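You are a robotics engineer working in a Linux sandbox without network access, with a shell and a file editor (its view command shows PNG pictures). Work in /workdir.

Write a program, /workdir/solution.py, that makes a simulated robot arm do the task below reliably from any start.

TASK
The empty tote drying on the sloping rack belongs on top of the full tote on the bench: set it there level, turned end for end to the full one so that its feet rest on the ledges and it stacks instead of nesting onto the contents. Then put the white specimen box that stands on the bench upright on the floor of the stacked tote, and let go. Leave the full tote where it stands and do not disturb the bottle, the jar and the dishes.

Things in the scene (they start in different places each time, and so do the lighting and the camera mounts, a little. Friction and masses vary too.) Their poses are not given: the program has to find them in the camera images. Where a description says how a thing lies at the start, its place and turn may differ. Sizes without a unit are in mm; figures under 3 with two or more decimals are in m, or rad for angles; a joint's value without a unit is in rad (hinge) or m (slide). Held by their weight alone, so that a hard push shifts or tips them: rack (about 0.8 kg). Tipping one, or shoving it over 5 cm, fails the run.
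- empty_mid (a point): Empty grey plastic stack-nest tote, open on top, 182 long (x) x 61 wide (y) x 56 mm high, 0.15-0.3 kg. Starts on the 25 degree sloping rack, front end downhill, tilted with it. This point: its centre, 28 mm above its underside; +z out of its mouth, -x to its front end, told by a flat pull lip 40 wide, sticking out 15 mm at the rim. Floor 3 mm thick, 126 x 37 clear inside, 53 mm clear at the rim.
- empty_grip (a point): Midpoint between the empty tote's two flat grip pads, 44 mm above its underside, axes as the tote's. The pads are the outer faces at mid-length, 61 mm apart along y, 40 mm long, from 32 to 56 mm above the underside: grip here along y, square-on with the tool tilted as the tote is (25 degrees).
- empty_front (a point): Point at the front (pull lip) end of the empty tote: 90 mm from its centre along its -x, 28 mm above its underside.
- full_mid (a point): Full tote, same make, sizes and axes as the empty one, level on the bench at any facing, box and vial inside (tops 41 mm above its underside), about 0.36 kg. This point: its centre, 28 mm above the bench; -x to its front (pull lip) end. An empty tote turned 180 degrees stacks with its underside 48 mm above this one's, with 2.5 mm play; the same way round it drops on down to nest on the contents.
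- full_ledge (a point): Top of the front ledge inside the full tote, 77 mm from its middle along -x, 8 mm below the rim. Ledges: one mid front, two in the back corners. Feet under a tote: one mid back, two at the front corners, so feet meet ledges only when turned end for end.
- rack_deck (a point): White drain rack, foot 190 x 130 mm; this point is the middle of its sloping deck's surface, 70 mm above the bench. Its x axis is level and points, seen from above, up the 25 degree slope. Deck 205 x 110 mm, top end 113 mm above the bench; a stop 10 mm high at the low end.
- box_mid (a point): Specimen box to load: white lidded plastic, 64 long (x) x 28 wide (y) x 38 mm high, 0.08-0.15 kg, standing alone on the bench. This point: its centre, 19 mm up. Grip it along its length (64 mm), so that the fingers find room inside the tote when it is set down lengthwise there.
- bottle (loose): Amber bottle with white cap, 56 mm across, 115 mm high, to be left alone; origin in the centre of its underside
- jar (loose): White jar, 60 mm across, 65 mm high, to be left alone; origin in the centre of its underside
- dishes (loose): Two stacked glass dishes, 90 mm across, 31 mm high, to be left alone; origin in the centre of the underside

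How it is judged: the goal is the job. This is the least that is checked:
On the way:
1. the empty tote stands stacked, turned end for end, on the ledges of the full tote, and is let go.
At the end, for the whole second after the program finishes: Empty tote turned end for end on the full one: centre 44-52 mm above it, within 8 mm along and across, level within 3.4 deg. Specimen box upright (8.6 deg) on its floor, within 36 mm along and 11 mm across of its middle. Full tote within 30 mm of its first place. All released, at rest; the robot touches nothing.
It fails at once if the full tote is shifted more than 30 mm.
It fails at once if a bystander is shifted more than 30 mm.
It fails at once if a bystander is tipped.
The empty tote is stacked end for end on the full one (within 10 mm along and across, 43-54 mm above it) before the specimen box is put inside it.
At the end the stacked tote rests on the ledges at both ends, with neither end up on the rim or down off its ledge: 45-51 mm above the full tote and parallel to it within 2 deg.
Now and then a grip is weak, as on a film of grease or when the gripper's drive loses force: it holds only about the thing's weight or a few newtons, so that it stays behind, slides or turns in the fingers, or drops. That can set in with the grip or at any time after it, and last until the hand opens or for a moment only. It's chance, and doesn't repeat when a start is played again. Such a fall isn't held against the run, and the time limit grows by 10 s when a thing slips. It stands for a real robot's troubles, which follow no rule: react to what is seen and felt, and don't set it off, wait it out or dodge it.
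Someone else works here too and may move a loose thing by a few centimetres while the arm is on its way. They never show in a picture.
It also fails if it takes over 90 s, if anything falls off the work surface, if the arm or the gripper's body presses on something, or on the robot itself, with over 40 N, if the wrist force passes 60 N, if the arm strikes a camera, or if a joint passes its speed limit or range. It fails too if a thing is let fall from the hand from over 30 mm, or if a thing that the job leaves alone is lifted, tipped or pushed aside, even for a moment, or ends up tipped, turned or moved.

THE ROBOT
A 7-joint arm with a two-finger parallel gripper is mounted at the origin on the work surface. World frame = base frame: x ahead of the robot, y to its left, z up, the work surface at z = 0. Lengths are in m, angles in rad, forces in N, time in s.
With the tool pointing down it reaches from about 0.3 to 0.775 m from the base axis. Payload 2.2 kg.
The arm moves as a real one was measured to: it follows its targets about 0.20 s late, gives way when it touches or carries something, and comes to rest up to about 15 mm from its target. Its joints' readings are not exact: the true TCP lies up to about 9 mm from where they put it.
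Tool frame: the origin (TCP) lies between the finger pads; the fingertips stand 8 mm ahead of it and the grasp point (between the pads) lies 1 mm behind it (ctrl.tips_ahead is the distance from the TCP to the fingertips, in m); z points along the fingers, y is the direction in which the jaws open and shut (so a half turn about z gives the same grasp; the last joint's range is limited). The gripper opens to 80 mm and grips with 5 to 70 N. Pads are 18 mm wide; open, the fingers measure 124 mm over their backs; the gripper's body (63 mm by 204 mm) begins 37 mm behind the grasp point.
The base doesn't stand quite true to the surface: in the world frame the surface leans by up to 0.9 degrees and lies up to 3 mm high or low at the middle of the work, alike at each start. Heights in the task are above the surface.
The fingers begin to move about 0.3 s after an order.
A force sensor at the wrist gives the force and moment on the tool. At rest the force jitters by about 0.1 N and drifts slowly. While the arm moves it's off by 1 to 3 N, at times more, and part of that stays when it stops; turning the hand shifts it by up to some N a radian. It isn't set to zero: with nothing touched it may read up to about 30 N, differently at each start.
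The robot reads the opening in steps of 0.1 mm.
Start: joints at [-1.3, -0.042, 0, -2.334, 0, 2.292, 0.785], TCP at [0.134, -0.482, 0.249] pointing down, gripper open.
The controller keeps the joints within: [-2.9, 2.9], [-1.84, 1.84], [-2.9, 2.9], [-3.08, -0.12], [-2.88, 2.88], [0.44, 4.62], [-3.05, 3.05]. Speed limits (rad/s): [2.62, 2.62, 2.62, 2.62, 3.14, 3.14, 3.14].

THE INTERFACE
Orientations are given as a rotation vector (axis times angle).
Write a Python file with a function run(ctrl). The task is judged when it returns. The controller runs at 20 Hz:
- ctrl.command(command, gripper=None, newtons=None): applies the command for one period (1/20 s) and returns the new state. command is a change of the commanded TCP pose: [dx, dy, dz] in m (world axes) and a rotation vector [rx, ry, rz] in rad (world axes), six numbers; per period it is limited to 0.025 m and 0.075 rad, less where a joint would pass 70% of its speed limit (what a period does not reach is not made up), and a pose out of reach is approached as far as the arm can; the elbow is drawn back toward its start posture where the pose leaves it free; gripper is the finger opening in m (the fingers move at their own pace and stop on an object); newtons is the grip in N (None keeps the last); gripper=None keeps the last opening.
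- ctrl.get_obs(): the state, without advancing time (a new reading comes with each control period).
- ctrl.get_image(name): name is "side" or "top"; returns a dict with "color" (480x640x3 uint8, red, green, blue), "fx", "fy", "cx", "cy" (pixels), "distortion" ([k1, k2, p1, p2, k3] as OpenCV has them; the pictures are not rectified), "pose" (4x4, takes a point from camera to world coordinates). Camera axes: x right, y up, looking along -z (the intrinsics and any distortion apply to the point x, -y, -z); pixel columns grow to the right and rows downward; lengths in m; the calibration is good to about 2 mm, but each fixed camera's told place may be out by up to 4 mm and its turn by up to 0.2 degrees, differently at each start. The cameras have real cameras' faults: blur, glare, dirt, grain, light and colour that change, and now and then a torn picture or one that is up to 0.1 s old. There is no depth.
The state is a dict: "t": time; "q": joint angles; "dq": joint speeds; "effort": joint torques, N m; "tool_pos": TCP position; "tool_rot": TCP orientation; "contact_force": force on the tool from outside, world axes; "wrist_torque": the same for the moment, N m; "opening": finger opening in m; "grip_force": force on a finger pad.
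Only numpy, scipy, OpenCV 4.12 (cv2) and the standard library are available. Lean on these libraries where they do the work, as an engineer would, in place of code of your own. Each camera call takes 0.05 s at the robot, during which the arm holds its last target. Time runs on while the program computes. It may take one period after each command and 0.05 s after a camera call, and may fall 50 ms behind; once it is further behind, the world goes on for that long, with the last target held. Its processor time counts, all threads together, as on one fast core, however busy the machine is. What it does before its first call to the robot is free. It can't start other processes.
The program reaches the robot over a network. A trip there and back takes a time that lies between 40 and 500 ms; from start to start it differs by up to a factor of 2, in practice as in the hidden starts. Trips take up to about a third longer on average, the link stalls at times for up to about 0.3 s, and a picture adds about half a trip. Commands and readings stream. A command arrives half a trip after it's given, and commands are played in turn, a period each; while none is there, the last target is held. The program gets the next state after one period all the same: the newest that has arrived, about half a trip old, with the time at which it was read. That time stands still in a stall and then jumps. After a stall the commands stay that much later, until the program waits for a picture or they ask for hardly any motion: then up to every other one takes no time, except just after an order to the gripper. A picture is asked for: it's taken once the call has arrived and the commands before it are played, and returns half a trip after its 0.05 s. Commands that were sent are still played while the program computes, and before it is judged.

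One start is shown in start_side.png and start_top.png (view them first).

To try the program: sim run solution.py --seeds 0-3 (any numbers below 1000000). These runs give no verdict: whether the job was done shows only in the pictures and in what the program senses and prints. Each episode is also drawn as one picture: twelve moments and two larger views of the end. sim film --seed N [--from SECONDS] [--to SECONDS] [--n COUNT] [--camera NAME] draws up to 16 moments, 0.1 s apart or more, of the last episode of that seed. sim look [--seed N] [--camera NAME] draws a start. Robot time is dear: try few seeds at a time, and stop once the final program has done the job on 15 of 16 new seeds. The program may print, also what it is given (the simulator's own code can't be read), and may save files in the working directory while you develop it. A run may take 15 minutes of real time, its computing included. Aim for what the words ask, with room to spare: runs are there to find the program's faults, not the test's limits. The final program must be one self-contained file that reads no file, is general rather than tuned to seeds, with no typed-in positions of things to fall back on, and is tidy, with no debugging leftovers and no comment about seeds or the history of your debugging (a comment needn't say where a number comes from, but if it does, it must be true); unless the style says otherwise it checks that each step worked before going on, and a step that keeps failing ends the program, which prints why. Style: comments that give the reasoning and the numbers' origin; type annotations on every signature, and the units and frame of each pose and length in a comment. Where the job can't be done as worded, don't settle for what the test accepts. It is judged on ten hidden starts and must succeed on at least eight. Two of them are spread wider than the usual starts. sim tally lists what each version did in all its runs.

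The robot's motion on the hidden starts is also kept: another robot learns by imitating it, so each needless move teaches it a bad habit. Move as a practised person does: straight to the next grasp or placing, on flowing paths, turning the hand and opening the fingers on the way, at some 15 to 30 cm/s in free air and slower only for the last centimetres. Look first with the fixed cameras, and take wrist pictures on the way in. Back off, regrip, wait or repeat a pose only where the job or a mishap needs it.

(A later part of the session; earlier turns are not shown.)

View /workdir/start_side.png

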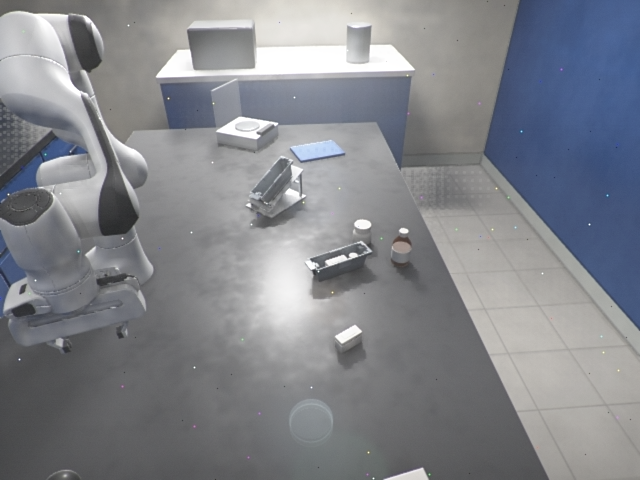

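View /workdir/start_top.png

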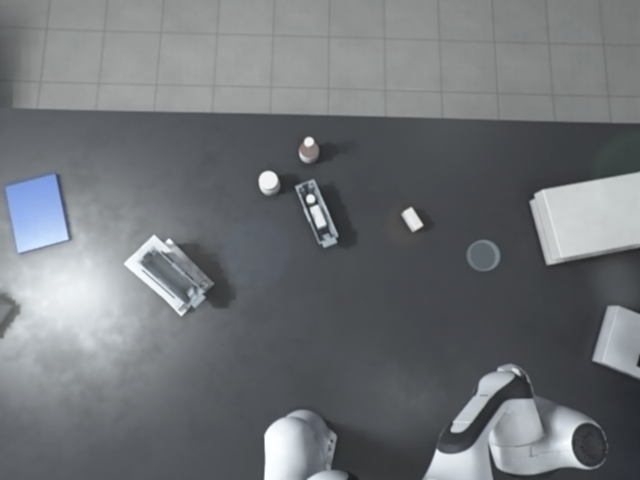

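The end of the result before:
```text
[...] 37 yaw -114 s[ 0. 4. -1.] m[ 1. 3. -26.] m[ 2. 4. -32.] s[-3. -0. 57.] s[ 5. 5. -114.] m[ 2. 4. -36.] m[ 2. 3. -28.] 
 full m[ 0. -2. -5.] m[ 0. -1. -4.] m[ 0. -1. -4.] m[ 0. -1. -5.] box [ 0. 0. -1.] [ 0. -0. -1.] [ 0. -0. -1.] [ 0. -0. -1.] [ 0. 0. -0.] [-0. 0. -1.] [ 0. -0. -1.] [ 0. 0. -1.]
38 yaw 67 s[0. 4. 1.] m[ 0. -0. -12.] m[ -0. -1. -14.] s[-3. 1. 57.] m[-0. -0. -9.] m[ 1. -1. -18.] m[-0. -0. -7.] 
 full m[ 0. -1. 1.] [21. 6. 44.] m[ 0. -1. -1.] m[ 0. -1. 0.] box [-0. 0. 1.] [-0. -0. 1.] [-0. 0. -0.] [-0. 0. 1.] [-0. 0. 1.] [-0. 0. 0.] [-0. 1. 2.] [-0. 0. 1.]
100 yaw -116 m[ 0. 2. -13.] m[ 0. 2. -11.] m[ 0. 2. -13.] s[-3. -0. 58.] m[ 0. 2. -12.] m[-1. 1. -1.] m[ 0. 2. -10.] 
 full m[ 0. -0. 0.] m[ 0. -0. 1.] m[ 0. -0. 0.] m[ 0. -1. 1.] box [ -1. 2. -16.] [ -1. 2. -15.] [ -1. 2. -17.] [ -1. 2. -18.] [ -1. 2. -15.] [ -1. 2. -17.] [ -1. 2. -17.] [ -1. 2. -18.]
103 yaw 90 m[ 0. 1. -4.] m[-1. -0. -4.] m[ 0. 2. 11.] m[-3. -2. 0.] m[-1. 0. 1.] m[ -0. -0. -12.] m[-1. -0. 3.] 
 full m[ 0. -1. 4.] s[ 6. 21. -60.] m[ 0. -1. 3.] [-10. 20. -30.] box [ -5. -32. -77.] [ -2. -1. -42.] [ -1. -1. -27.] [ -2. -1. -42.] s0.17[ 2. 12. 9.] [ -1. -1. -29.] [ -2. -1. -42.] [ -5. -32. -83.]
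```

```bash
cd /workdir && export OPENBLAS_NUM_THREADS=1 && cat p1.py p2.py p3.py p4.py > solution.py && wc -l solution.py && awk 'length>120' solution.py | head && cat p4.py
```

```bash
cd /workdir && cat p3.py; sim tally | tail -40
```

```text
1403 solution.py


# ---------------------------------------------------------------- grips and clearances

TRIES = 4  # of any one step
WEIGHTS = {"empty": 2.2, "box": 1.1}  # N, the middle of the task's ranges
TRAVEL = 0.17  # TCP height (m) at which the fingers and a held box pass over the bottle (115 mm)
CARRY = 0.185  # the same for the held tote, whose underside hangs 44 mm below the TCP
# How far (m) short of a grip the last look is taken: the side camera then still sees the thing under the hand.
TOTE_HOVER, BOX_HOVER = 0.06, 0.095
MARGIN = 0.007  # m kept between the hand and things, for the errors of sight and motion together
SEAT = pose((0, 0, 0.048)) @ END_FOR_END  # the stacked tote in the full one's frame
LEDGE_DEPTH = 0.008  # m below the rim
PAST_RIM = 0.004  # m; a tote that has sunk this far below the rim has gone in
# Changes of waypoint to try in turn if the tote lands on the rim: 3.5 mm apart, so that they can't straddle the 5 mm
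# of play, and first along y, which the side camera judges worst.
PROBES = 0.0035 * np.array([(x, y, 0, 0, 0, 0) for x, y in ((0, 0), (0, 1), (0, -1), (1, 0), (-1, 0),
                                                            (1, 1), (-1, -1), (1, -1), (-1, 1))])
FLOOR = pose((0, 0, 0.003))  # the loaded box in the stacked tote's frame


class Grip(NamedTuple):
    """A way to hold a thing."""
    tool: Array  # the TCP's pose in the thing's frame
    width: float  # between the pads, m
    opening: float  # on the way in and out, m


def box_grips(pitches: Sequence[float], across: bool = False) -> list[Grip]:
    """Grips on the box, leaning by each pitch (degrees) about the jaws' axis.  At 28 mm up the pads lie wholly on
    the box, and the gripper's body stays 13 mm above the rim when it stands in the tote."""
    yaw, width, opening = (0, 0.028, 0.05) if across else (np.pi / 2, 0.064, 0.08)
    return [Grip(pose((0, 0, 0.028), (0, 0, yaw)) @ pose(turn=(0, np.radians(pitch), 0)) @ DOWN, width, opening)
            for pitch in pitches]


# Best first.  The leaning grips on the tote serve only where it has fallen close to something.
TOTE_GRIPS = [Grip(pose((0, 0, 0.043), (0, np.radians(pitch), 0)) @ DOWN, 0.061, 0.08)
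              for pitch in (0, 12, -12, 24, -24)]
LOADING_GRIPS = box_grips((0, 8, -8, 15, -15))  # leaning further, the gripper's body would meet the rim
SHIFTING_GRIPS = box_grips((0,)) + box_grips((0, 15, -15, 30, -30), across=True) + box_grips((15, -15, 30, -30))


def outlines(bodies: Sequence[Body]) -> Array:
    """World points (m) along the edges of some bodies."""
    return np.vstack([apply(frame, shape.outline) for shape, frame in bodies])


def gap(frame: Array, half_x: float, half_y: float, ahead: float, points: Array) -> float:
    """Least distance (m) from world points to a bar along a world pose's z axis, from z = ahead (m) backward."""
    local = apply(np.linalg.inv(frame), points)
    outside = np.c_[np.abs(local[:, :2]) - (half_x, half_y), local[:, 2] - ahead]
    return float((np.linalg.norm(np.maximum(outside, 0), axis=1) + np.minimum(outside.max(1), 0)).min())


def clearance(thing: Array, grip: Grip, points: Array) -> float:
    """Least distance (m) from world points to the open hand, on its way in to a grip on a thing at a world pose."""
    tool, jaw = thing @ grip.tool, grip.opening / 2
    return min(gap(tool, 0.032, 0.102, -0.038, points),  # body
               gap(tool, 0.011, jaw + 0.024, -0.008, points),  # roots of the fingers
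               gap(tool, 0.010, jaw + 0.015, 0.008, points))  # their tips


def roomy_grip(thing: Array, grips: Sequence[Grip], points: Array, margin: float) -> Grip | None:
    """The first grip on a thing at a world pose that keeps a margin (m) from the world points."""
    return next((grip for grip in grips if clearance(thing, grip, points) > margin), None)


def plan_shift(box: Array, now: Array, later: Array) -> tuple[Grip, Array]:
    """A grip, and the nearest world pose to which the box can be slid so that the loading grip has ample room.
    now, later: world points (m) of what stands round it now and will when it is loaded."""
    now, later = (points[np.linalg.norm(points - box[:3, 3], axis=1) < 0.3] for points in (now, later))
    now = np.vstack([now, box[:3, 3] - (0, 0, 1)])  # a point far below, so that the set is never empty
    steps = np.linspace(-0.12, 0.12, 13)
    moves = sorted(product(steps, steps, np.radians(range(-90, 91, 30))),
                   key=lambda move: np.hypot(*move[:2]) + 0.04 * abs(move[2]))
    for margin in (MARGIN, 0.002):
        for grip in (grip for grip in SHIFTING_GRIPS if clearance(box, grip, now) > margin):
            for x, y, yaw in moves:
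                way = [nudge(box, np.r_[x, y, 0, 0, 0, yaw] * share) for share in (1, 0.8, 0.6, 0.4, 0.2)]
                if (0.4 < np.hypot(*way[0][:2, 3]) < 0.7 and clearance(way[0], LOADING_GRIPS[0], later) > 3 * MARGIN
                        and all(min(clearance(at, grip, now), gap(at @ DOWN, 0.032, 0.014, 0.02, now)) > margin
                                for at in way)):
                    return grip, way[0]
    raise Failure("the box stands too close to other things for the hand to take it")


# ---------------------------------------------------------------- the job


class Job:
    """The steps of the task, each with its check and its way back."""

    def __init__(self, ctrl: Any) -> None:
        self.arm, self.scene = Arm(ctrl), Scene()
        self.latest: dict[str, View] = {}  # each camera's last picture
        self.held = ""  # name of the thing in the hand
        self.just_found = ""  # name of the thing that a search has found since the last reach for a grip
        self.on_rack = np.eye(4)  # world pose in which the empty tote started
        self.carried_from = np.eye(4)  # TCP world pose to which the held thing's pose belongs

    def say(self, text: str) -> None:
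        """Report progress."""
        print(f"{self.arm.state['t']:5.1f} s  {text}")

    def look(self, *cameras: str) -> list[View]:
        """Take pictures with the arm at rest, and bring the held thing's pose up to date."""
        views = [self.scene.adopt(self.arm.picture(name)) for name in cameras]
        self.latest.update(zip(cameras, views))
        self.carry()
        return views

    def look_at(self, *names: str) -> list[View]:
        """Take a side picture, and first a top one unless the arm hides all the named things from above."""
        self.carry()
        top = self.scene.adopt(copy(self.latest["top"]))
        top.arm = self.arm.bodies()
        return self.look(*(["top"] if any(self.scene.showing([top], name) for name in names) else []), "side")

    def carry(self) -> None:
        """Move the held thing's pose along with the hand."""
        if self.held:
            motion = self.arm.tool() @ np.linalg.inv(self.carried_from)
            # The calibrated joint readings still leave about 0.5 mm and 3 mrad.
            self.scene.shift(self.held, motion @ self.scene.poses[self.held], block_diag(*[motion[:3, :3]] * 2),
                             spread((0.0005,) * 3 + (0.003,) * 3, BENCH))
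            self.carried_from = self.arm.tool()

    def hand_for(self, target: Array) -> Array:
        """The TCP world pose that brings the held thing to a world pose."""
        return target @ np.linalg.inv(self.scene.poses[self.held]) @ self.carried_from

    def check_on(self, name: str, views: list[View]) -> bool:
        """Update a resting thing from the pictures; returns whether it was seen.  Doubt calls for fresh pictures."""
        verdict = self.scene.follow(views, name)
        if verdict == "moved":
            self.say(f"the {name} has moved")
        if not verdict or verdict == "moved" and len(views) == 1 and name != "box":
            views = self.look_at(name)
            verdict = self.scene.follow(views, name)
        if verdict:
            self.scene.refine(views, [name])
        return bool(verdict)

    def find_again(self, name: str) -> None:
        """Let go, swing the arm clear of both cameras' view of a lost thing, and search for it."""
        self.say(f"looking for the {name} again")
        self.carry()
        self.held, self.arm.width, self.arm.load, self.arm.opening = "", 0.0, 0.0, 0.08
        x, y, _, _, _, yaw = self.arm.goal
        for swing in (0.55, 0.9, -0.7):  # rad about the base; to the left the arm stands behind the thing
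            azimuth = np.clip(np.arctan2(y, x) + swing, -1.2, 1.3)
            aside = np.r_[0.52 * np.cos(azimuth), 0.52 * np.sin(azimuth), 0.25, 0, 0, yaw - np.arctan2(y, x) + azimuth]
            self.arm.travel(aside, 0.22)
            views = self.look("top", "side")
            if name == "empty":
                likely, struck = [self.on_rack, self.seat()], ["full", "box"]
            else:
                likely, struck = self.places()[:1], []
            if self.scene.recover(*views, name, likely):
                for other in struck:  # a falling tote can knock these aside
                    self.check_on(other, views)
                self.just_found = name
                return
        raise Failure(f"the {name} is nowhere to be seen")

    def pick(self, name: str, grip: Grip, targets: Sequence[Array], hover: float,
             check: Callable[[list[View]], bool] = bool) -> bool:
        """Go to a thing, look once more from hover (m) above, and grip it; returns whether it is held.
        targets: the world poses at which it may then be set down.  check may veto from the pictures."""
        if not 0.3 < np.hypot(*self.scene.poses[name][:2, 3]) < 0.775:
            raise Failure(f"the {name} lies out of reach")
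        options = []  # either way round is the same grip: take the one that turns the wrist least, there and on
        for tool in (grip.tool, grip.tool @ END_FOR_END):
            for cost, there in turns_to(self.scene.poses[name] @ tool, self.arm.goal)[:2]:
                options.append((cost + min(turns_to(target @ tool, there)[0][0] for target in targets), tool, there))
        _, tool, there = min(options, key=lambda option: option[0])
        self.arm.opening = grip.opening
        self.arm.travel(backed_off(there, hover), max(TRAVEL, backed_off(there, hover + 0.03)[2]))
        views = self.look_at(name, "empty") if name == "box" else self.look("side")
        others = outlines(self.scene.bodies(name))
        room = clearance(self.scene.poses[name], grip, others)
        if not check(views):
            return False
        # Hidden behind something, it may have been moved unseen: take it blind only straight after a search.
        searched, self.just_found = self.just_found == name, ""
        if not self.check_on(name, views) and (not searched or self.scene.showing(views, name)):
            self.find_again(name)
            return False
        if clearance(self.scene.poses[name], grip, others) < min(MARGIN, room) - 0.004:
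            return False  # it has been moved up to something
        self.arm.resync()

        there = waypoint_at(self.scene.poses[name] @ tool, there[5])
        legs = [(backed_off(there, 0.028), 0.15), (there, 0.06)]  # the fingertips pass its top 20 mm from the end
        if np.linalg.norm((backed_off(there, hover) - self.arm.goal)[:3]) > 0.008:
            legs.insert(0, (backed_off(there, hover), 0.15))
        if not self.arm.run(self.arm.plan(*legs), self.arm.force_guard(8)):
            self.say(f"the fingers met something on the way to the {name}")
            self.find_again(name)
            return False
        self.arm.opening = 0.0
        self.arm.hold(self.arm.lag + 1.5, lambda: self.arm.state["grip_force"] > 2, learn=False)
        self.arm.hold(0.1, learn=False)
        if abs(self.arm.state["opening"] - grip.width) > 0.004:
            self.say(f"missed the {name}: the fingers stopped {self.arm.state['opening'] * 1000:.0f} mm apart")
            self.open(0.08)
            self.find_again(name)
            return False

        # Closing centres the thing between the pads and squares it to them; its other three freedoms stay as seen.
        # Friction can lock it askew, which shows as an opening wider than the usual 0.25 mm under its width.
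        now = self.arm.tool()
        askew = 0.004 + 1.5 * max(self.arm.state["opening"] - grip.width + 0.00025, 0) / 0.018
        axes = block_diag(now[:3, :3], now[:3, :3])
        keep = axes @ np.diag((1, 0, 1, 0, 1, 0)) @ axes.T
        ideal = now @ np.linalg.inv(tool)
        self.scene.shift(name, nudge(ideal, keep @ between(ideal, self.scene.poses[name])), keep,
                         spread((0.0007, 0.0004, 0.0007, askew, 0.008, askew), now))
        self.held, self.carried_from, self.arm.width, self.arm.load = name, now, grip.width, WEIGHTS[name]
        return True

    def open(self, opening: float) -> None:
        """Open the fingers (m), and wait until they are seen to move."""
        moving = min(self.arm.state["opening"] + 0.002, opening - 0.002)
        self.arm.width, self.arm.opening = 0.0, opening
        if self.arm.hold(self.arm.lag + 1.5, lambda: self.arm.state["opening"] > moving, learn=False):
            raise Failure("the fingers don't open")

    def set_down(self, there: Array, early: float) -> bool:
        """Lower the held thing to a waypoint or to a firm touch; returns whether it ends at most early (m) too high."""
        pressed = self.arm.force_guard(7)

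        def down() -> bool:
            return self.arm.tool()[2, 3] < there[2] + 0.0015 or pressed()

        past = there - UP * 0.004  # the soft arm turns 4 mm into under 3 N
        above = np.r_[there[:2], min(there[2] + 0.04, self.arm.goal[2] - 0.005), there[3:]]
        # Slow for the last 40 mm, or the arm strays some 4 mm toward its base, and slower still for the touch.
        legs = [(above, 0.12), (there + UP * 0.007, 0.05), (past, 0.025)]
        if np.linalg.norm((there - self.arm.goal)[:2]) > 0.005:
            legs.insert(0, (np.r_[there[:2], self.arm.goal[2], there[3:]], 0.1))
        if self.arm.run(self.arm.plan(*legs), down):
            self.arm.hold(self.arm.lag + 0.2, down, learn=False)
        return self.arm.tool()[2, 3] < there[2] + early

    def release(self, target: Array, opening: float) -> None:
        """Let go of the held thing, which rests level at about a world pose, opening the fingers to opening (m)."""
        self.carry()
        name, self.held, self.arm.load = self.held, "", 0.0
        twist = between(target, self.scene.poses[name]) * (1, 1, 0, 0, 0, 1)
        self.scene.put(name, nudge(target, twist), spread((0.002, 0.002, 0.0007, 0.004, 0.004, 0.025), BENCH))
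        self.scene.freedom[name] = STANDING
        self.open(opening)

    def start(self) -> None:
        """Find everything before moving."""
        for _ in range(TRIES):
            self.scene = Scene()
            if self.scene.survey(*self.look("top", "side")):
                self.on_rack = self.scene.poses["empty"]
                return
        raise Failure("the rack, the totes and the box can't all be made out")

    def seat(self) -> Array:
        """World pose of the empty tote when it is stacked."""
        return self.scene.poses["full"] @ SEAT

    def round_box(self) -> Array:
        """World points (m) of what stands round the box once the totes are stacked."""
        return outlines(self.scene.bodies("box", "empty") + [(SHAPES["empty"], self.seat())])

    def free_box(self, margin: float) -> None:
        """If the 204 mm hand can't take the box lengthwise with a margin (m) beside the stack, shift the box first."""
        for _ in range(TRIES):
            if self.scene.poses["box"][2, 2] < 0.9:
                raise Failure("the box has fallen over")
            aloft = self.scene.poses["box"][2, 3] > 0.02  # fallen into or onto something, where it can't be slid
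            if aloft or roomy_grip(self.scene.poses["box"], LOADING_GRIPS, self.round_box(), margin):
                return
            self.say("no room for the hand at the box: shifting it")
            grip, target = plan_shift(self.scene.poses["box"], outlines(self.scene.bodies("box")), self.round_box())
            try:
                if self.pick("box", grip, [target], BOX_HOVER):
                    there = waypoint_at(self.hand_for(target), self.arm.goal[5])
                    self.arm.run(self.arm.plan((self.arm.goal + UP * 0.02, 0.1), (there + UP * 0.02, 0.15)))
                    self.set_down(there, 0.025)
                    self.release(target, grip.opening)
            except Slipped:
                self.say("the box slipped from the fingers")
                self.find_again("box")
        raise Failure("the box can't be brought clear of the other things")

    def insert(self, there: Array, rim: float) -> bool:
        """Lower the held tote at a waypoint's place, its feet meeting the rim at about the TCP height rim (m);
        returns whether it went on down onto the ledges."""
        arm, seated = self.arm, np.r_[there[:2], rim - LEDGE_DEPTH, there[3:]]
        path = arm.plan((seated + UP * (LEDGE_DEPTH + 0.02), 0.08), (seated, 0.03))
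        above = path[:, 2] > rim + 0.004
        arm.run(path[above])
        for tolerance in (0.0012, 0.0016, 0.002):  # half the 2.5 mm play is best: the rest is for the error of sight
            arm.hold(0.7, lambda: arm.on_line(tolerance))
        rests = arm.force_guard(2)  # about its weight
        arm.run(path[~above], learn=False)  # on the rim, the soft arm turns these 8 mm into some 4 N
        if arm.hold(arm.lag + 0.4, lambda: arm.tool()[2, 3] < rim - PAST_RIM, learn=False):
            return False
        for _ in range(3):  # feel for the ledges in short steps: the readings come too late to stop a long one
            arm.run(np.linspace(arm.goal, arm.goal - UP * 0.004, 4)[1:], learn=False)
            if not arm.hold(arm.lag + 0.1, rests, learn=False):
                break
        return True

    def line_up(self, may_have_slipped: bool, in_doubt: bool) -> bool:
        """Bring the held tote over the full one and measure the two against each other; returns whether it slipped."""
        # Look from 35 mm above the rim, where a tote that has sagged in the fingers still clears it.
        arm, scene, hover, slipped = self.arm, self.scene, pose((0, 0, LEDGE_DEPTH + 0.035)), False
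        for _ in range(TRIES):
            there = turns_to(self.hand_for(hover @ self.seat()), arm.goal)[0][1]
            arm.travel(there, CARRY if np.linalg.norm((there - arm.goal)[:2]) > 0.05 else there[2])
            arm.hold(0.15)
            views = self.look_at("empty")
            arm.resync()
            if may_have_slipped and scene.follow_held(views, "empty", self.carried_from) == "moved":
                self.say("the tote has shifted in the fingers")
                slipped = True
            scene.follow(views, "full")
            guesses = [pose(probe[:3]) @ scene.poses["empty"] for probe in PROBES] if in_doubt else []
            scene.refine(views, ["empty", "full"], guesses=guesses)
            if distance(scene.poses["empty"], hover @ self.seat()) < 0.02:
                return slipped
        raise Failure("the totes can't be lined up")

    def seat_tote(self) -> None:
        """Set the held tote on the ledges and let go.  Sliding it about on the rim would drag the full tote along,
        so each further try comes down afresh at a new spot."""
        touches: list[Array] = []  # world x and y of each try, and the TCP height at which it stopped, m
        puzzled = True  # whether the last stop fitted neither the rim nor the ledges
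        for _ in PROBES:
            if self.line_up(puzzled, bool(touches)):
                touches = []
            there = waypoint_at(self.hand_for(self.seat()), self.arm.goal[5])
            # Touch measures the rim's height better than sight, and a spot that let it sink lower is worth another try.
            seen = there[2] + LEDGE_DEPTH
            rim = max((touch[2] for touch in touches), default=seen)
            blocked = [touch[:2] for touch in touches if touch[2] > rim - PAST_RIM - 0.001]
            there = min(there + PROBES, key=lambda at: sum(np.linalg.norm(at[:2] - old) < 0.0025 for old in blocked))
            if self.insert(there, rim):
                self.release(self.seat(), 0.08)
                self.say("tote set down")
                return
            self.say("the tote stopped short of the ledges")
            touches.append(np.r_[there[:2], self.arm.tool()[2, 3]])
            puzzled = touches[-1][2] > seen + 0.004
            self.carry()
            self.scene.loosen("empty", spread((0.002, 0.002, 0.001, 0.004, 0.02, 0.01), self.carried_from))
            self.scene.loosen("full", spread((0.0015, 0.0015, 0, 0, 0, 0.015), BENCH))
        raise Failure("the empty tote won't go onto the ledges")

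    def stack(self) -> None:
        """Take the empty tote from wherever it is and set it on the ledges."""
        for _ in range(TRIES):
            tote, points = self.scene.poses["empty"], outlines(self.scene.bodies("empty"))
            if tote[2, 2] < 0.7:
                raise Failure("the empty tote has fallen over, so its grip pads can't be reached")
            grip = roomy_grip(tote, TOTE_GRIPS, points, MARGIN) or roomy_grip(tote, TOTE_GRIPS, points, -0.003)
            if grip is None:
                raise Failure("the empty tote lies too close to other things for the hand to take it")
            try:
                if self.pick("empty", grip, [self.seat()], TOTE_HOVER):
                    # The wrist will hide it from the top camera, so tie that camera to the hand now.  The pads have
                    # pushed it sideways by the camera's error: up to 9 mm from 4 mm and 0.2 degrees together.
                    views = self.look("top")
                    pushed = [self.scene.poses["empty"] @ pose((0, y, 0)) for y in np.linspace(-0.009, 0.009, 10)]
                    self.scene.refine(views, ["empty"], guesses=pushed)
                    self.seat_tote()
                    return
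            except Slipped:
                self.say("the tote slipped from the fingers")
                self.find_again("empty")
                if distance(self.scene.poses["empty"], self.seat()) < 0.005:
                    return  # it fell into place, which is checked before the box is taken
        raise Failure("the empty tote can't be held")

    def stacked(self, views: list[View]) -> bool:
        """Whether the pictures show the empty tote with all its corners down on the ledges."""
        scene, corners = self.scene, block((-0.08, 0.08), (-0.02, 0.02), (0, 0))
        if not scene.showing(views, "empty"):
            return True  # the hand felt it go in, and it is looked at again before the box is lowered
        scene.refine(views, ["empty"], (2, 1.4, 0.8, 0.8))
        level = fit(views, scene.body("empty"), scene.around("empty"), UNMOVED, (0.8,))
        free = fit(views, scene.body("empty"), scene.around("empty"), ANYHOW)
        heights = apply(np.linalg.inv(self.seat()) @ free.frame, corners)[:, 2]
        if free.score > level.score + CLEARLY_BETTER / 2 and np.abs(heights).max() > 0.6 * LEDGE_DEPTH:
            return False
        return level.score > 0.7 * GOOD_SCORE and distance(level.frame, self.seat()) < 0.008

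    def places(self) -> list[Array]:
        """World poses of the box on the stacked tote's floor, either way round."""
        return [self.scene.poses["empty"] @ FLOOR, self.scene.poses["empty"] @ FLOOR @ END_FOR_END]

    def loaded(self) -> bool:
        """Whether the box, as last seen, stands upright near the middle of the stacked tote's floor."""
        box = np.linalg.inv(self.places()[0]) @ self.scene.poses["box"]
        return bool((np.abs(box[:3, 3]) < (0.03, 0.008, 0.006)).all() and box[2, 2] > np.cos(0.15))

    def place_box(self) -> None:
        """Carry the held box over the stacked tote, lower it onto the floor, let go and rise clear."""
        arm = self.arm
        _, there, way = min(((*turns_to(self.hand_for(place), arm.goal)[0], way)
                             for way, place in enumerate(self.places())), key=lambda option: option[0])
        for attempt in range(TRIES):
            arm.travel(there + UP * 0.085, TRAVEL)  # the box's underside 32 mm above the rim
            arm.hold(0.1)
            views = self.look("side")
            arm.resync()
            if attempt:  # it must hang off-centre on the pads
                self.scene.loosen("box", spread((0.01, 0, 0.003, 0, 0, 0), self.carried_from))
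                guesses = [self.scene.poses["box"] @ pose((0, y, 0)) for y in np.linspace(-0.02, 0.02, 11)]
                self.scene.refine(views, ["box"], guesses=guesses)
            self.check_on("empty", views)
            there = waypoint_at(self.hand_for(self.places()[way]), there[5])
            if self.set_down(there, 0.025):  # it may have sunk up to 20 mm in the fingers
                self.release(self.places()[way], 0.076)
                arm.travel(arm.goal + UP * 0.14, 0.0)  # high enough for the side camera to see in under the hand
                return
            self.say("the box met the rim")
        raise Failure("the box won't go into the tote")

    def load(self) -> bool:
        """Put the box into the stacked tote; returns False if the tote turns out not to be stacked."""
        sound = True

        def check(views: list[View]) -> bool:
            nonlocal sound
            sound = self.stacked(views) or self.stacked(self.look("top", "side"))
            return sound

        for _ in range(TRIES):
            try:
                self.free_box(MARGIN)
                grip = roomy_grip(self.scene.poses["box"], LOADING_GRIPS, self.round_box(), MARGIN) or LOADING_GRIPS[0]
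                if self.pick("box", grip, self.places(), BOX_HOVER, check):
                    self.place_box()
                    if not self.scene.confirms(self.look("side"), "box"):
                        self.find_again("box")
                elif not sound:
                    return False
            except Slipped:
                self.say("the box slipped from the fingers")
                self.find_again("box")
            if self.loaded():
                return True
        raise Failure("the box can't be put into the tote")

    def run(self) -> None:
        """Do the whole job."""
        self.start()
        self.free_box(MARGIN + 0.002)  # now, while only the low full tote stands beside it
        for _ in range(TRIES):
            self.stack()
            if self.load():
                self.say("done: the totes are stacked and the box stands inside")
                return
            self.say("the tote is not down on the ledges")
            self.find_again("empty")
        raise Failure("the empty tote won't stay on the ledges")


def run(ctrl: Any) -> None:
    """Entry point."""
    try:
        Job(ctrl).run()
    except Failure as failure:
        print(f"Giving up: {failure}.")
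```

```text


# ---------------------------------------------------------------- the arm
# A waypoint is six numbers: the TCP's world position (m), the tool's tilt away from straight down (rotation vector
# about world x and y, rad) and its yaw (rad).  Yaw is not wrapped, so it says which way round the hand turns.

PERIOD = 0.05
SPEED_LIMITS = np.array([2.62] * 4 + [3.14] * 3)  # rad/s
# Fitted to logged torques and resting errors: the arm acts like a spring at the tool (N/m, N m/rad) plus springs at
# the joints (N m/rad), working against dry friction (N m).  Uncorrected, that leaves it some 5 mm short.
TOOL_SPRING = np.diag([400.0] * 3 + [15.0] * 3)
JOINT_SPRING = np.diag([40.0, 30, 50, 25, 35, 25, 10])
FRICTION = np.array([0.6, 1.2, 0.6, 1.1, 1.1, 0.85, 0.35])  # a little under the fit: too much makes the arm hunt
ELBOW_PULL = np.array([0, 0, 0.62, 0, 0.45, 0, 0])  # 1/s, fitted: how the controller draws joints 3 and 5 back to 0
SAG = 1.5  # N; the empty hand hangs about 2.5 mm low, as if it carried this
TURN_SPEED = 1.25  # rad/s, under the 1.5 that a command may ask
UP = np.array([0, 0, 1.0, 0, 0, 0])  # change of a waypoint per m of rise

Leg = tuple[Array, float]  # waypoint, cruising speed (m/s)


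def tool_pose(waypoint: Array) -> Array:
    """The TCP's world pose at a waypoint."""
    return pose(waypoint[:3], (*waypoint[3:5], 0)) @ pose(turn=(0, 0, waypoint[5])) @ DOWN


def waypoint_at(tool: Array, near: float) -> Array:
    """The waypoint of a TCP world pose, with its yaw within half a turn of near (rad)."""
    tilt = np.cross((0, 0, 1), -tool[:3, 2])
    tilt /= np.sinc(np.arccos(np.clip(-tool[2, 2], -1, 1)) / np.pi)
    x, y, _ = pose(turn=-tilt)[:3, :3] @ tool[:3, 0]
    return np.r_[tool[:3, 3], tilt[:2], near + (np.arctan2(y, x) - near + np.pi) % (2 * np.pi) - np.pi]


def backed_off(waypoint: Array, length: float) -> Array:
    """A waypoint drawn back along the tool's axis by a length (m).  The tool straightens on the way, over 0.12 m:
    left leaning toward the base, it would draw the wrist so far in that the shoulder has to spin."""
    return waypoint - np.r_[tool_pose(waypoint)[:3, 2] * length, waypoint[3:5] * min(length / 0.12, 1), 0]


def joint_step(q: Array, jac: Array, twist: Array, time: float) -> Array:
    """The joint motion (rad) with which the controller answers a TCP twist over some time (s), at joints q."""
    inverse = np.linalg.pinv(jac)
    return inverse @ twist - (np.eye(7) - inverse @ jac) @ (ELBOW_PULL * q) * time


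def wrist_angle(waypoint: Array) -> float:
    """About the angle (rad) of the last joint at a waypoint."""
    azimuth = np.arctan2(waypoint[1], waypoint[0])
    q = np.array([azimuth, 0.2, 0, -2.3, 0, 2.5, np.pi / 4 + azimuth - waypoint[5]])
    for share in (0.3, 0.4, 0.6, 1, 1, 1):
        frames = links(q)
        q = q + joint_step(q, jacobian(frames), share * between(frames[7], tool_pose(waypoint)), 0.3)
    return q[6]


def turns_to(tool: Array, start: Array) -> list[tuple[float, Array]]:
    """The waypoints that give a TCP world pose, each with a cost (about s) of going there from a waypoint."""
    out = []
    for laps in (-1, 0, 1):
        end = waypoint_at(tool, np.arctan2(tool[1, 3], tool[0, 3]) + np.pi / 4 + 2 * np.pi * laps)
        turn = abs(end[5] - start[5]) / TURN_SPEED
        beyond = max(abs(wrist_angle(end)) - 2.85, 0)  # the joint ends at 3.05
        out.append((max(np.linalg.norm((end - start)[:3]) / 0.3, turn) + 0.3 * turn + 100 * beyond, end))
    return sorted(out, key=lambda item: item[0])


def ramp(time: Array, length: float) -> Array:
    """Distance covered after some time (s) when the speed rises smoothly from 0 to 1 over length (s)."""
    u = np.clip(time / length, 0, 1)
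    return length * (u ** 3 - u ** 4 / 2) + np.maximum(time - length, 0)


def blend(start: Array, legs: Sequence[Leg]) -> Array:
    """Waypoints a period apart along the legs from a waypoint.  Each leg speeds up while the last slows down."""
    def swing(waypoints: Array, sign: int) -> Array:
        # Tilts blend as seen from the base, so that they swing round with the arm, not against the wrist.
        tilt = (waypoints[..., 3] + 1j * waypoints[..., 4]) * np.exp(sign * 1j * np.arctan2(*waypoints.T[1::-1]))
        return np.stack([*waypoints.T[:3], tilt.real, tilt.imag, waypoints[..., 5]], -1)

    timed, end_time, last_rise, start = [], 0.0, 0.0, swing(start, -1)
    for end, speed in legs:
        end = swing(end, -1)
        # Bow out round the base: within about 0.5 m of it the upper arm stands upright and the shoulder has to spin.
        middle = (start[:3] + end[:3]) * (0.5, 0.5, 0)
        radius, round_radius = np.linalg.norm(middle), (np.hypot(*start[:2]) + np.hypot(*end[:2])) / 2
        bow = min(max(0.52 - radius, 0), 1.25 * (round_radius - radius)) * middle / radius
        length = np.linalg.norm([*(end - start)[:3], *(2.3 * bow)])  # about that of a parabola
        cruise = max(length / speed, np.linalg.norm((end - start)[3:]) / TURN_SPEED)
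        rise = np.clip(cruise, 0.25, 0.6)
        begin = end_time - min(last_rise, rise)
        end_time, last_rise = begin + max(cruise, rise) + rise, rise
        timed.append((start, end, bow, begin, max(cruise, rise), rise))
        start = end
    times = np.arange(0, end_time + PERIOD, PERIOD)
    path = np.tile(timed[0][0], (len(times), 1))
    for start, end, bow, begin, cruise, rise in timed:
        done = (ramp(times - begin, rise) - ramp(times - begin - cruise, rise)) / cruise
        path += np.outer(done, end - start) + np.outer(4 * done * (1 - done), np.r_[bow, 0, 0, 0])
    return swing(path, 1)


class Slipped(Exception):
    """The fingers have closed on nothing."""


class Arm:
    """Moves the true TCP along waypoints, making up for friction, load, reading errors and the link's delay."""

    def __init__(self, ctrl: Any) -> None:
        self.ctrl, self.state = ctrl, ctrl.get_obs()
        self.sent = links(self.state["q"])[7]  # the world pose that the controller has been given
        self.goals = [waypoint_at(self.tool(), self.state["q"][0])] * 40  # waypoints asked for, one a period
        self.sliding = [np.zeros(7)] * 40  # -1..1, the way each joint should be moving, one a period
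        self.trim = np.zeros(6)  # learnt twist that takes up the remaining error
        self.errors: list[Array] = []  # twist from the TCP to where it should be by now, one a period
        self.calls: list[float] = []  # how long each camera call took, s
        self.opening = 0.08  # ordered, m
        self.load = 0.0  # weight carried, N
        self.width = 0.0  # of the thing held, m

    @property
    def goal(self) -> Array:
        """The waypoint last asked for."""
        return self.goals[-1]

    @property
    def lag(self) -> float:
        """Time (s) from a command until the readings show it: about a camera call, plus the arm's own lag."""
        return float(np.clip(np.median(self.calls[1:] or self.calls), 0.1, 1.0)) + 0.15

    def tool(self) -> Array:
        """The true TCP's world pose at the last reading."""
        return links(self.state["q"] + JOINT_OFFSETS)[7]

    def picture(self, name: str) -> View:
        """Take a picture."""
        before = self.ctrl.get_obs()["t"]
        image = self.ctrl.get_image(name)
        self.state = self.ctrl.get_obs()
        self.calls.append(self.state["t"] - before)
        self.goals += [self.goal] * round(self.calls[-1] / PERIOD)
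        self.sliding += self.sliding[-1:] * round(self.calls[-1] / PERIOD)
        return View(name, image, self.bodies())

    def bodies(self) -> list[Body]:
        """The links and fingers at the last reading."""
        frames, jaw = links(self.state["q"] + JOINT_OFFSETS), pose((0, self.state["opening"] / 2, 0))
        return ([(shape, frames[index]) for index, shape in ARM_SHAPES]
                + [(FINGER, frames[7] @ jaw), (FINGER, frames[7] @ END_FOR_END @ jaw)])

    def step(self, goal: Array, learn: bool = True) -> None:
        """Command a waypoint for one period.  learn must be off in contact, or the trim winds up against it."""
        q, target, tool = self.state["q"], tool_pose(goal), self.tool()
        frames, back = links(q), round(self.lag / PERIOD)
        jac = jacobian(frames)
        error = between(tool, tool_pose(self.goals[-back]))
        velocity = (self.goals[3 - back] - self.goals[-3 - back]) / (6 * PERIOD)
        motion = joint_step(q, jac, between(tool_pose(self.goal), target), PERIOD)
        if learn and np.linalg.norm(velocity[:3]) < 0.1 and np.linalg.norm(velocity[3:]) < 0.15:
            # Error along the path may be mere timing, so only the part across it counts.  Gain: 0.55 over the lag.
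            along = np.r_[velocity[:3] / np.hypot(np.linalg.norm(velocity[:3]), 0.005), 0, 0, 0]
            most = np.repeat((0.005, 0.02), 3)
            correction = np.linalg.pinv(jac) @ np.clip(error - along * (along @ error), -most, most) * 0.55 / back
            # A joint whose lead has just been turned the right way will mend itself: trimming it too would overshoot.
            mending = np.clip(2 * (self.sliding[-1] - self.sliding[-back]) * np.sign(correction), 0, 1)
            self.trim += jac @ (correction * (1 - mending))
            motion += 1.5 * correction
        # Lead the target by as much as the springs must stretch to carry the load and keep each joint sliding.
        self.sliding.append(np.clip(self.sliding[-1] + np.clip(motion / 0.0004, -0.7, 0.7), -1, 1))
        lead = jac @ np.linalg.solve(jac.T @ TOOL_SPRING @ jac + JOINT_SPRING,
                                     FRICTION * self.sliding[-1] + jac[2] * (SAG + self.load))
        command = between(self.sent, nudge(target, lead + self.trim + between(tool, frames[7])))
        command /= max(1, np.linalg.norm(command[:3]) / 0.024, np.linalg.norm(command[3:]) / 0.074)
        self.sent = nudge(self.sent, command)
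        self.goals.append(goal)
        self.errors.append(error)
        self.state = self.ctrl.command(command, self.opening, 40)  # 40 N keeps the tote from turning on the pads

    def on_line(self, tolerance: float) -> bool:
        """Whether the TCP is within tolerance (m) of its goal in x and y, and will be in 0.15 s at this rate."""
        now, before = self.errors[-1][:2], self.errors[-4][:2]
        return max(np.linalg.norm(now), np.linalg.norm(2 * now - before)) < tolerance

    def dropped(self) -> bool:
        """Whether the fingers have closed past the thing they held."""
        return self.width > 0 and self.state["opening"] < self.width - 0.008

    def run(self, path: Sequence[Array], stop: Callable[[], bool] = bool, learn: bool = True) -> bool:
        """Follow waypoints, one a period; returns False if stop() cut it short."""
        for goal in path:
            if self.dropped():
                stride = self.goal - self.goals[-2]
                for share in (0.8, 0.6, 0.4, 0.2):
                    self.step(self.goal + share * stride)
                raise Slipped
            if stop():
                return False
            self.step(goal, learn)
        return True

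    def hold(self, time: float, stop: Callable[[], bool] = bool, learn: bool = True) -> bool:
        """Keep the last waypoint for some time (s); returns False if stop() cut it short."""
        return self.run([self.goal] * round(time / PERIOD), stop, learn)

    def plan(self, *legs: Leg) -> Array:
        """Waypoints along the legs, slowed where a joint would pass 50% of its limit (at 70% commands are lost)."""
        path, q, shares = blend(self.goal, legs), self.state["q"] + JOINT_OFFSETS, []
        for last, goal in zip(path, path[1:]):
            motion = joint_step(q, jacobian(links(q)), between(tool_pose(last), tool_pose(goal)), PERIOD)
            q = q + motion
            shares.append(np.max(np.abs(motion) / (PERIOD * SPEED_LIMITS)))
        periods = uniform_filter1d(maximum_filter1d(np.clip(np.array(shares) / 0.5, 1, 3), 9), 9)
        times = np.r_[0, np.cumsum(periods)]
        return np.array([np.interp(np.arange(1, times[-1] + 0.99), times, column) for column in path.T]).T

    def travel(self, end: Array, height: float) -> None:
        """Draw back along the tool to a TCP height (m), cross over and come down along the tool to a waypoint."""
        def over(waypoint: Array) -> Array:
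            return backed_off(waypoint, max(height - waypoint[2], 0) / -tool_pose(waypoint)[2, 2])

        legs = [(over(self.goal), 0.2), (over(end), 0.3), (end, 0.15)]
        starts = [self.goal] + [waypoint for waypoint, _ in legs]
        legs = [leg for start, leg in zip(starts, legs) if np.abs(leg[0] - start).max() > 1e-4]
        if legs:
            self.run(self.plan(*legs))

    def resync(self) -> None:
        """At rest in free air: if the arm is far from its goal, the controller lost commands; carry on from there."""
        error = between(self.tool(), tool_pose(self.goal))
        if np.linalg.norm(error[:3]) > 0.012 or np.linalg.norm(error[3:]) > 0.05:
            self.hold(self.lag, learn=False)  # it may only be late
            self.sent = nudge(self.sent, between(tool_pose(self.goal), self.tool()))
            self.goals += [waypoint_at(self.tool(), self.goal[5])] * 40

    def force_guard(self, limit: float) -> Callable[[], bool]:
        """A test for whether the force against the tool's tip has grown by limit (N) from now."""
        rest, axis = self.state["contact_force"], self.tool()[:3, 2]
        return lambda: (rest - self.state["contact_force"]) @ axis > limit
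versions 1-6: 36 runs
version 7, dev.py: 3 runs, on seeds 4,9,12; peak wrist force 7 N, highest fall 0 mm, largest shift of a thing to be left alone 0 mm
version 8, dev.py: 4 runs, on seeds 30-33; peak wrist force 7 N, highest fall 1 mm, largest shift of a thing to be left alone 1 mm
version 9, dev.py: 1 runs, on seeds 34; peak wrist force 8 N, highest fall 1 mm, largest shift of a thing to be left alone 0 mm
version 10, dev.py: 2 runs, on seeds 35-36; peak wrist force 6 N, highest fall 106 mm, largest shift of a thing to be left alone 55 mm
version 11, dev.py: 1 runs, on seeds 37; peak wrist force 9 N, highest fall 0 mm, largest shift of a thing to be left alone 12 mm
version 12, dev.py: 1 runs, on seeds 22; peak wrist force 9 N, highest fall 8 mm, largest shift of a thing to be left alone 2 mm
version 13, dev.py: 1 runs, on seeds 37; peak wrist force 7 N, highest fall 0 mm, largest shift of a thing to be left alone 2 mm
version 14, dev.py: 1 runs, on seeds 38; peak wrist force 6 N, highest fall 0 mm, largest shift of a thing to be left alone 3 mm
version 15, dev.py: 1 runs, on seeds 37; peak wrist force 6 N, highest fall 0 mm, largest shift of a thing to be left alone 1 mm
version 16, dev.py: 1 runs, on seeds 2; peak wrist force 8 N, highest fall 0 mm, largest shift of a thing to be left alone 0 mm
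version 17, solution.py: 4 runs, on seeds 100-103; peak wrist force 12 N, highest fall 0 mm, largest shift of a thing to be left alone 2 mm
version 18, dev.py: 2 runs, on seeds 100,103; peak wrist force 12 N, highest fall 0 mm, largest shift of a thing to be left alone 1 mm
The program as it stands hasn't run.
```

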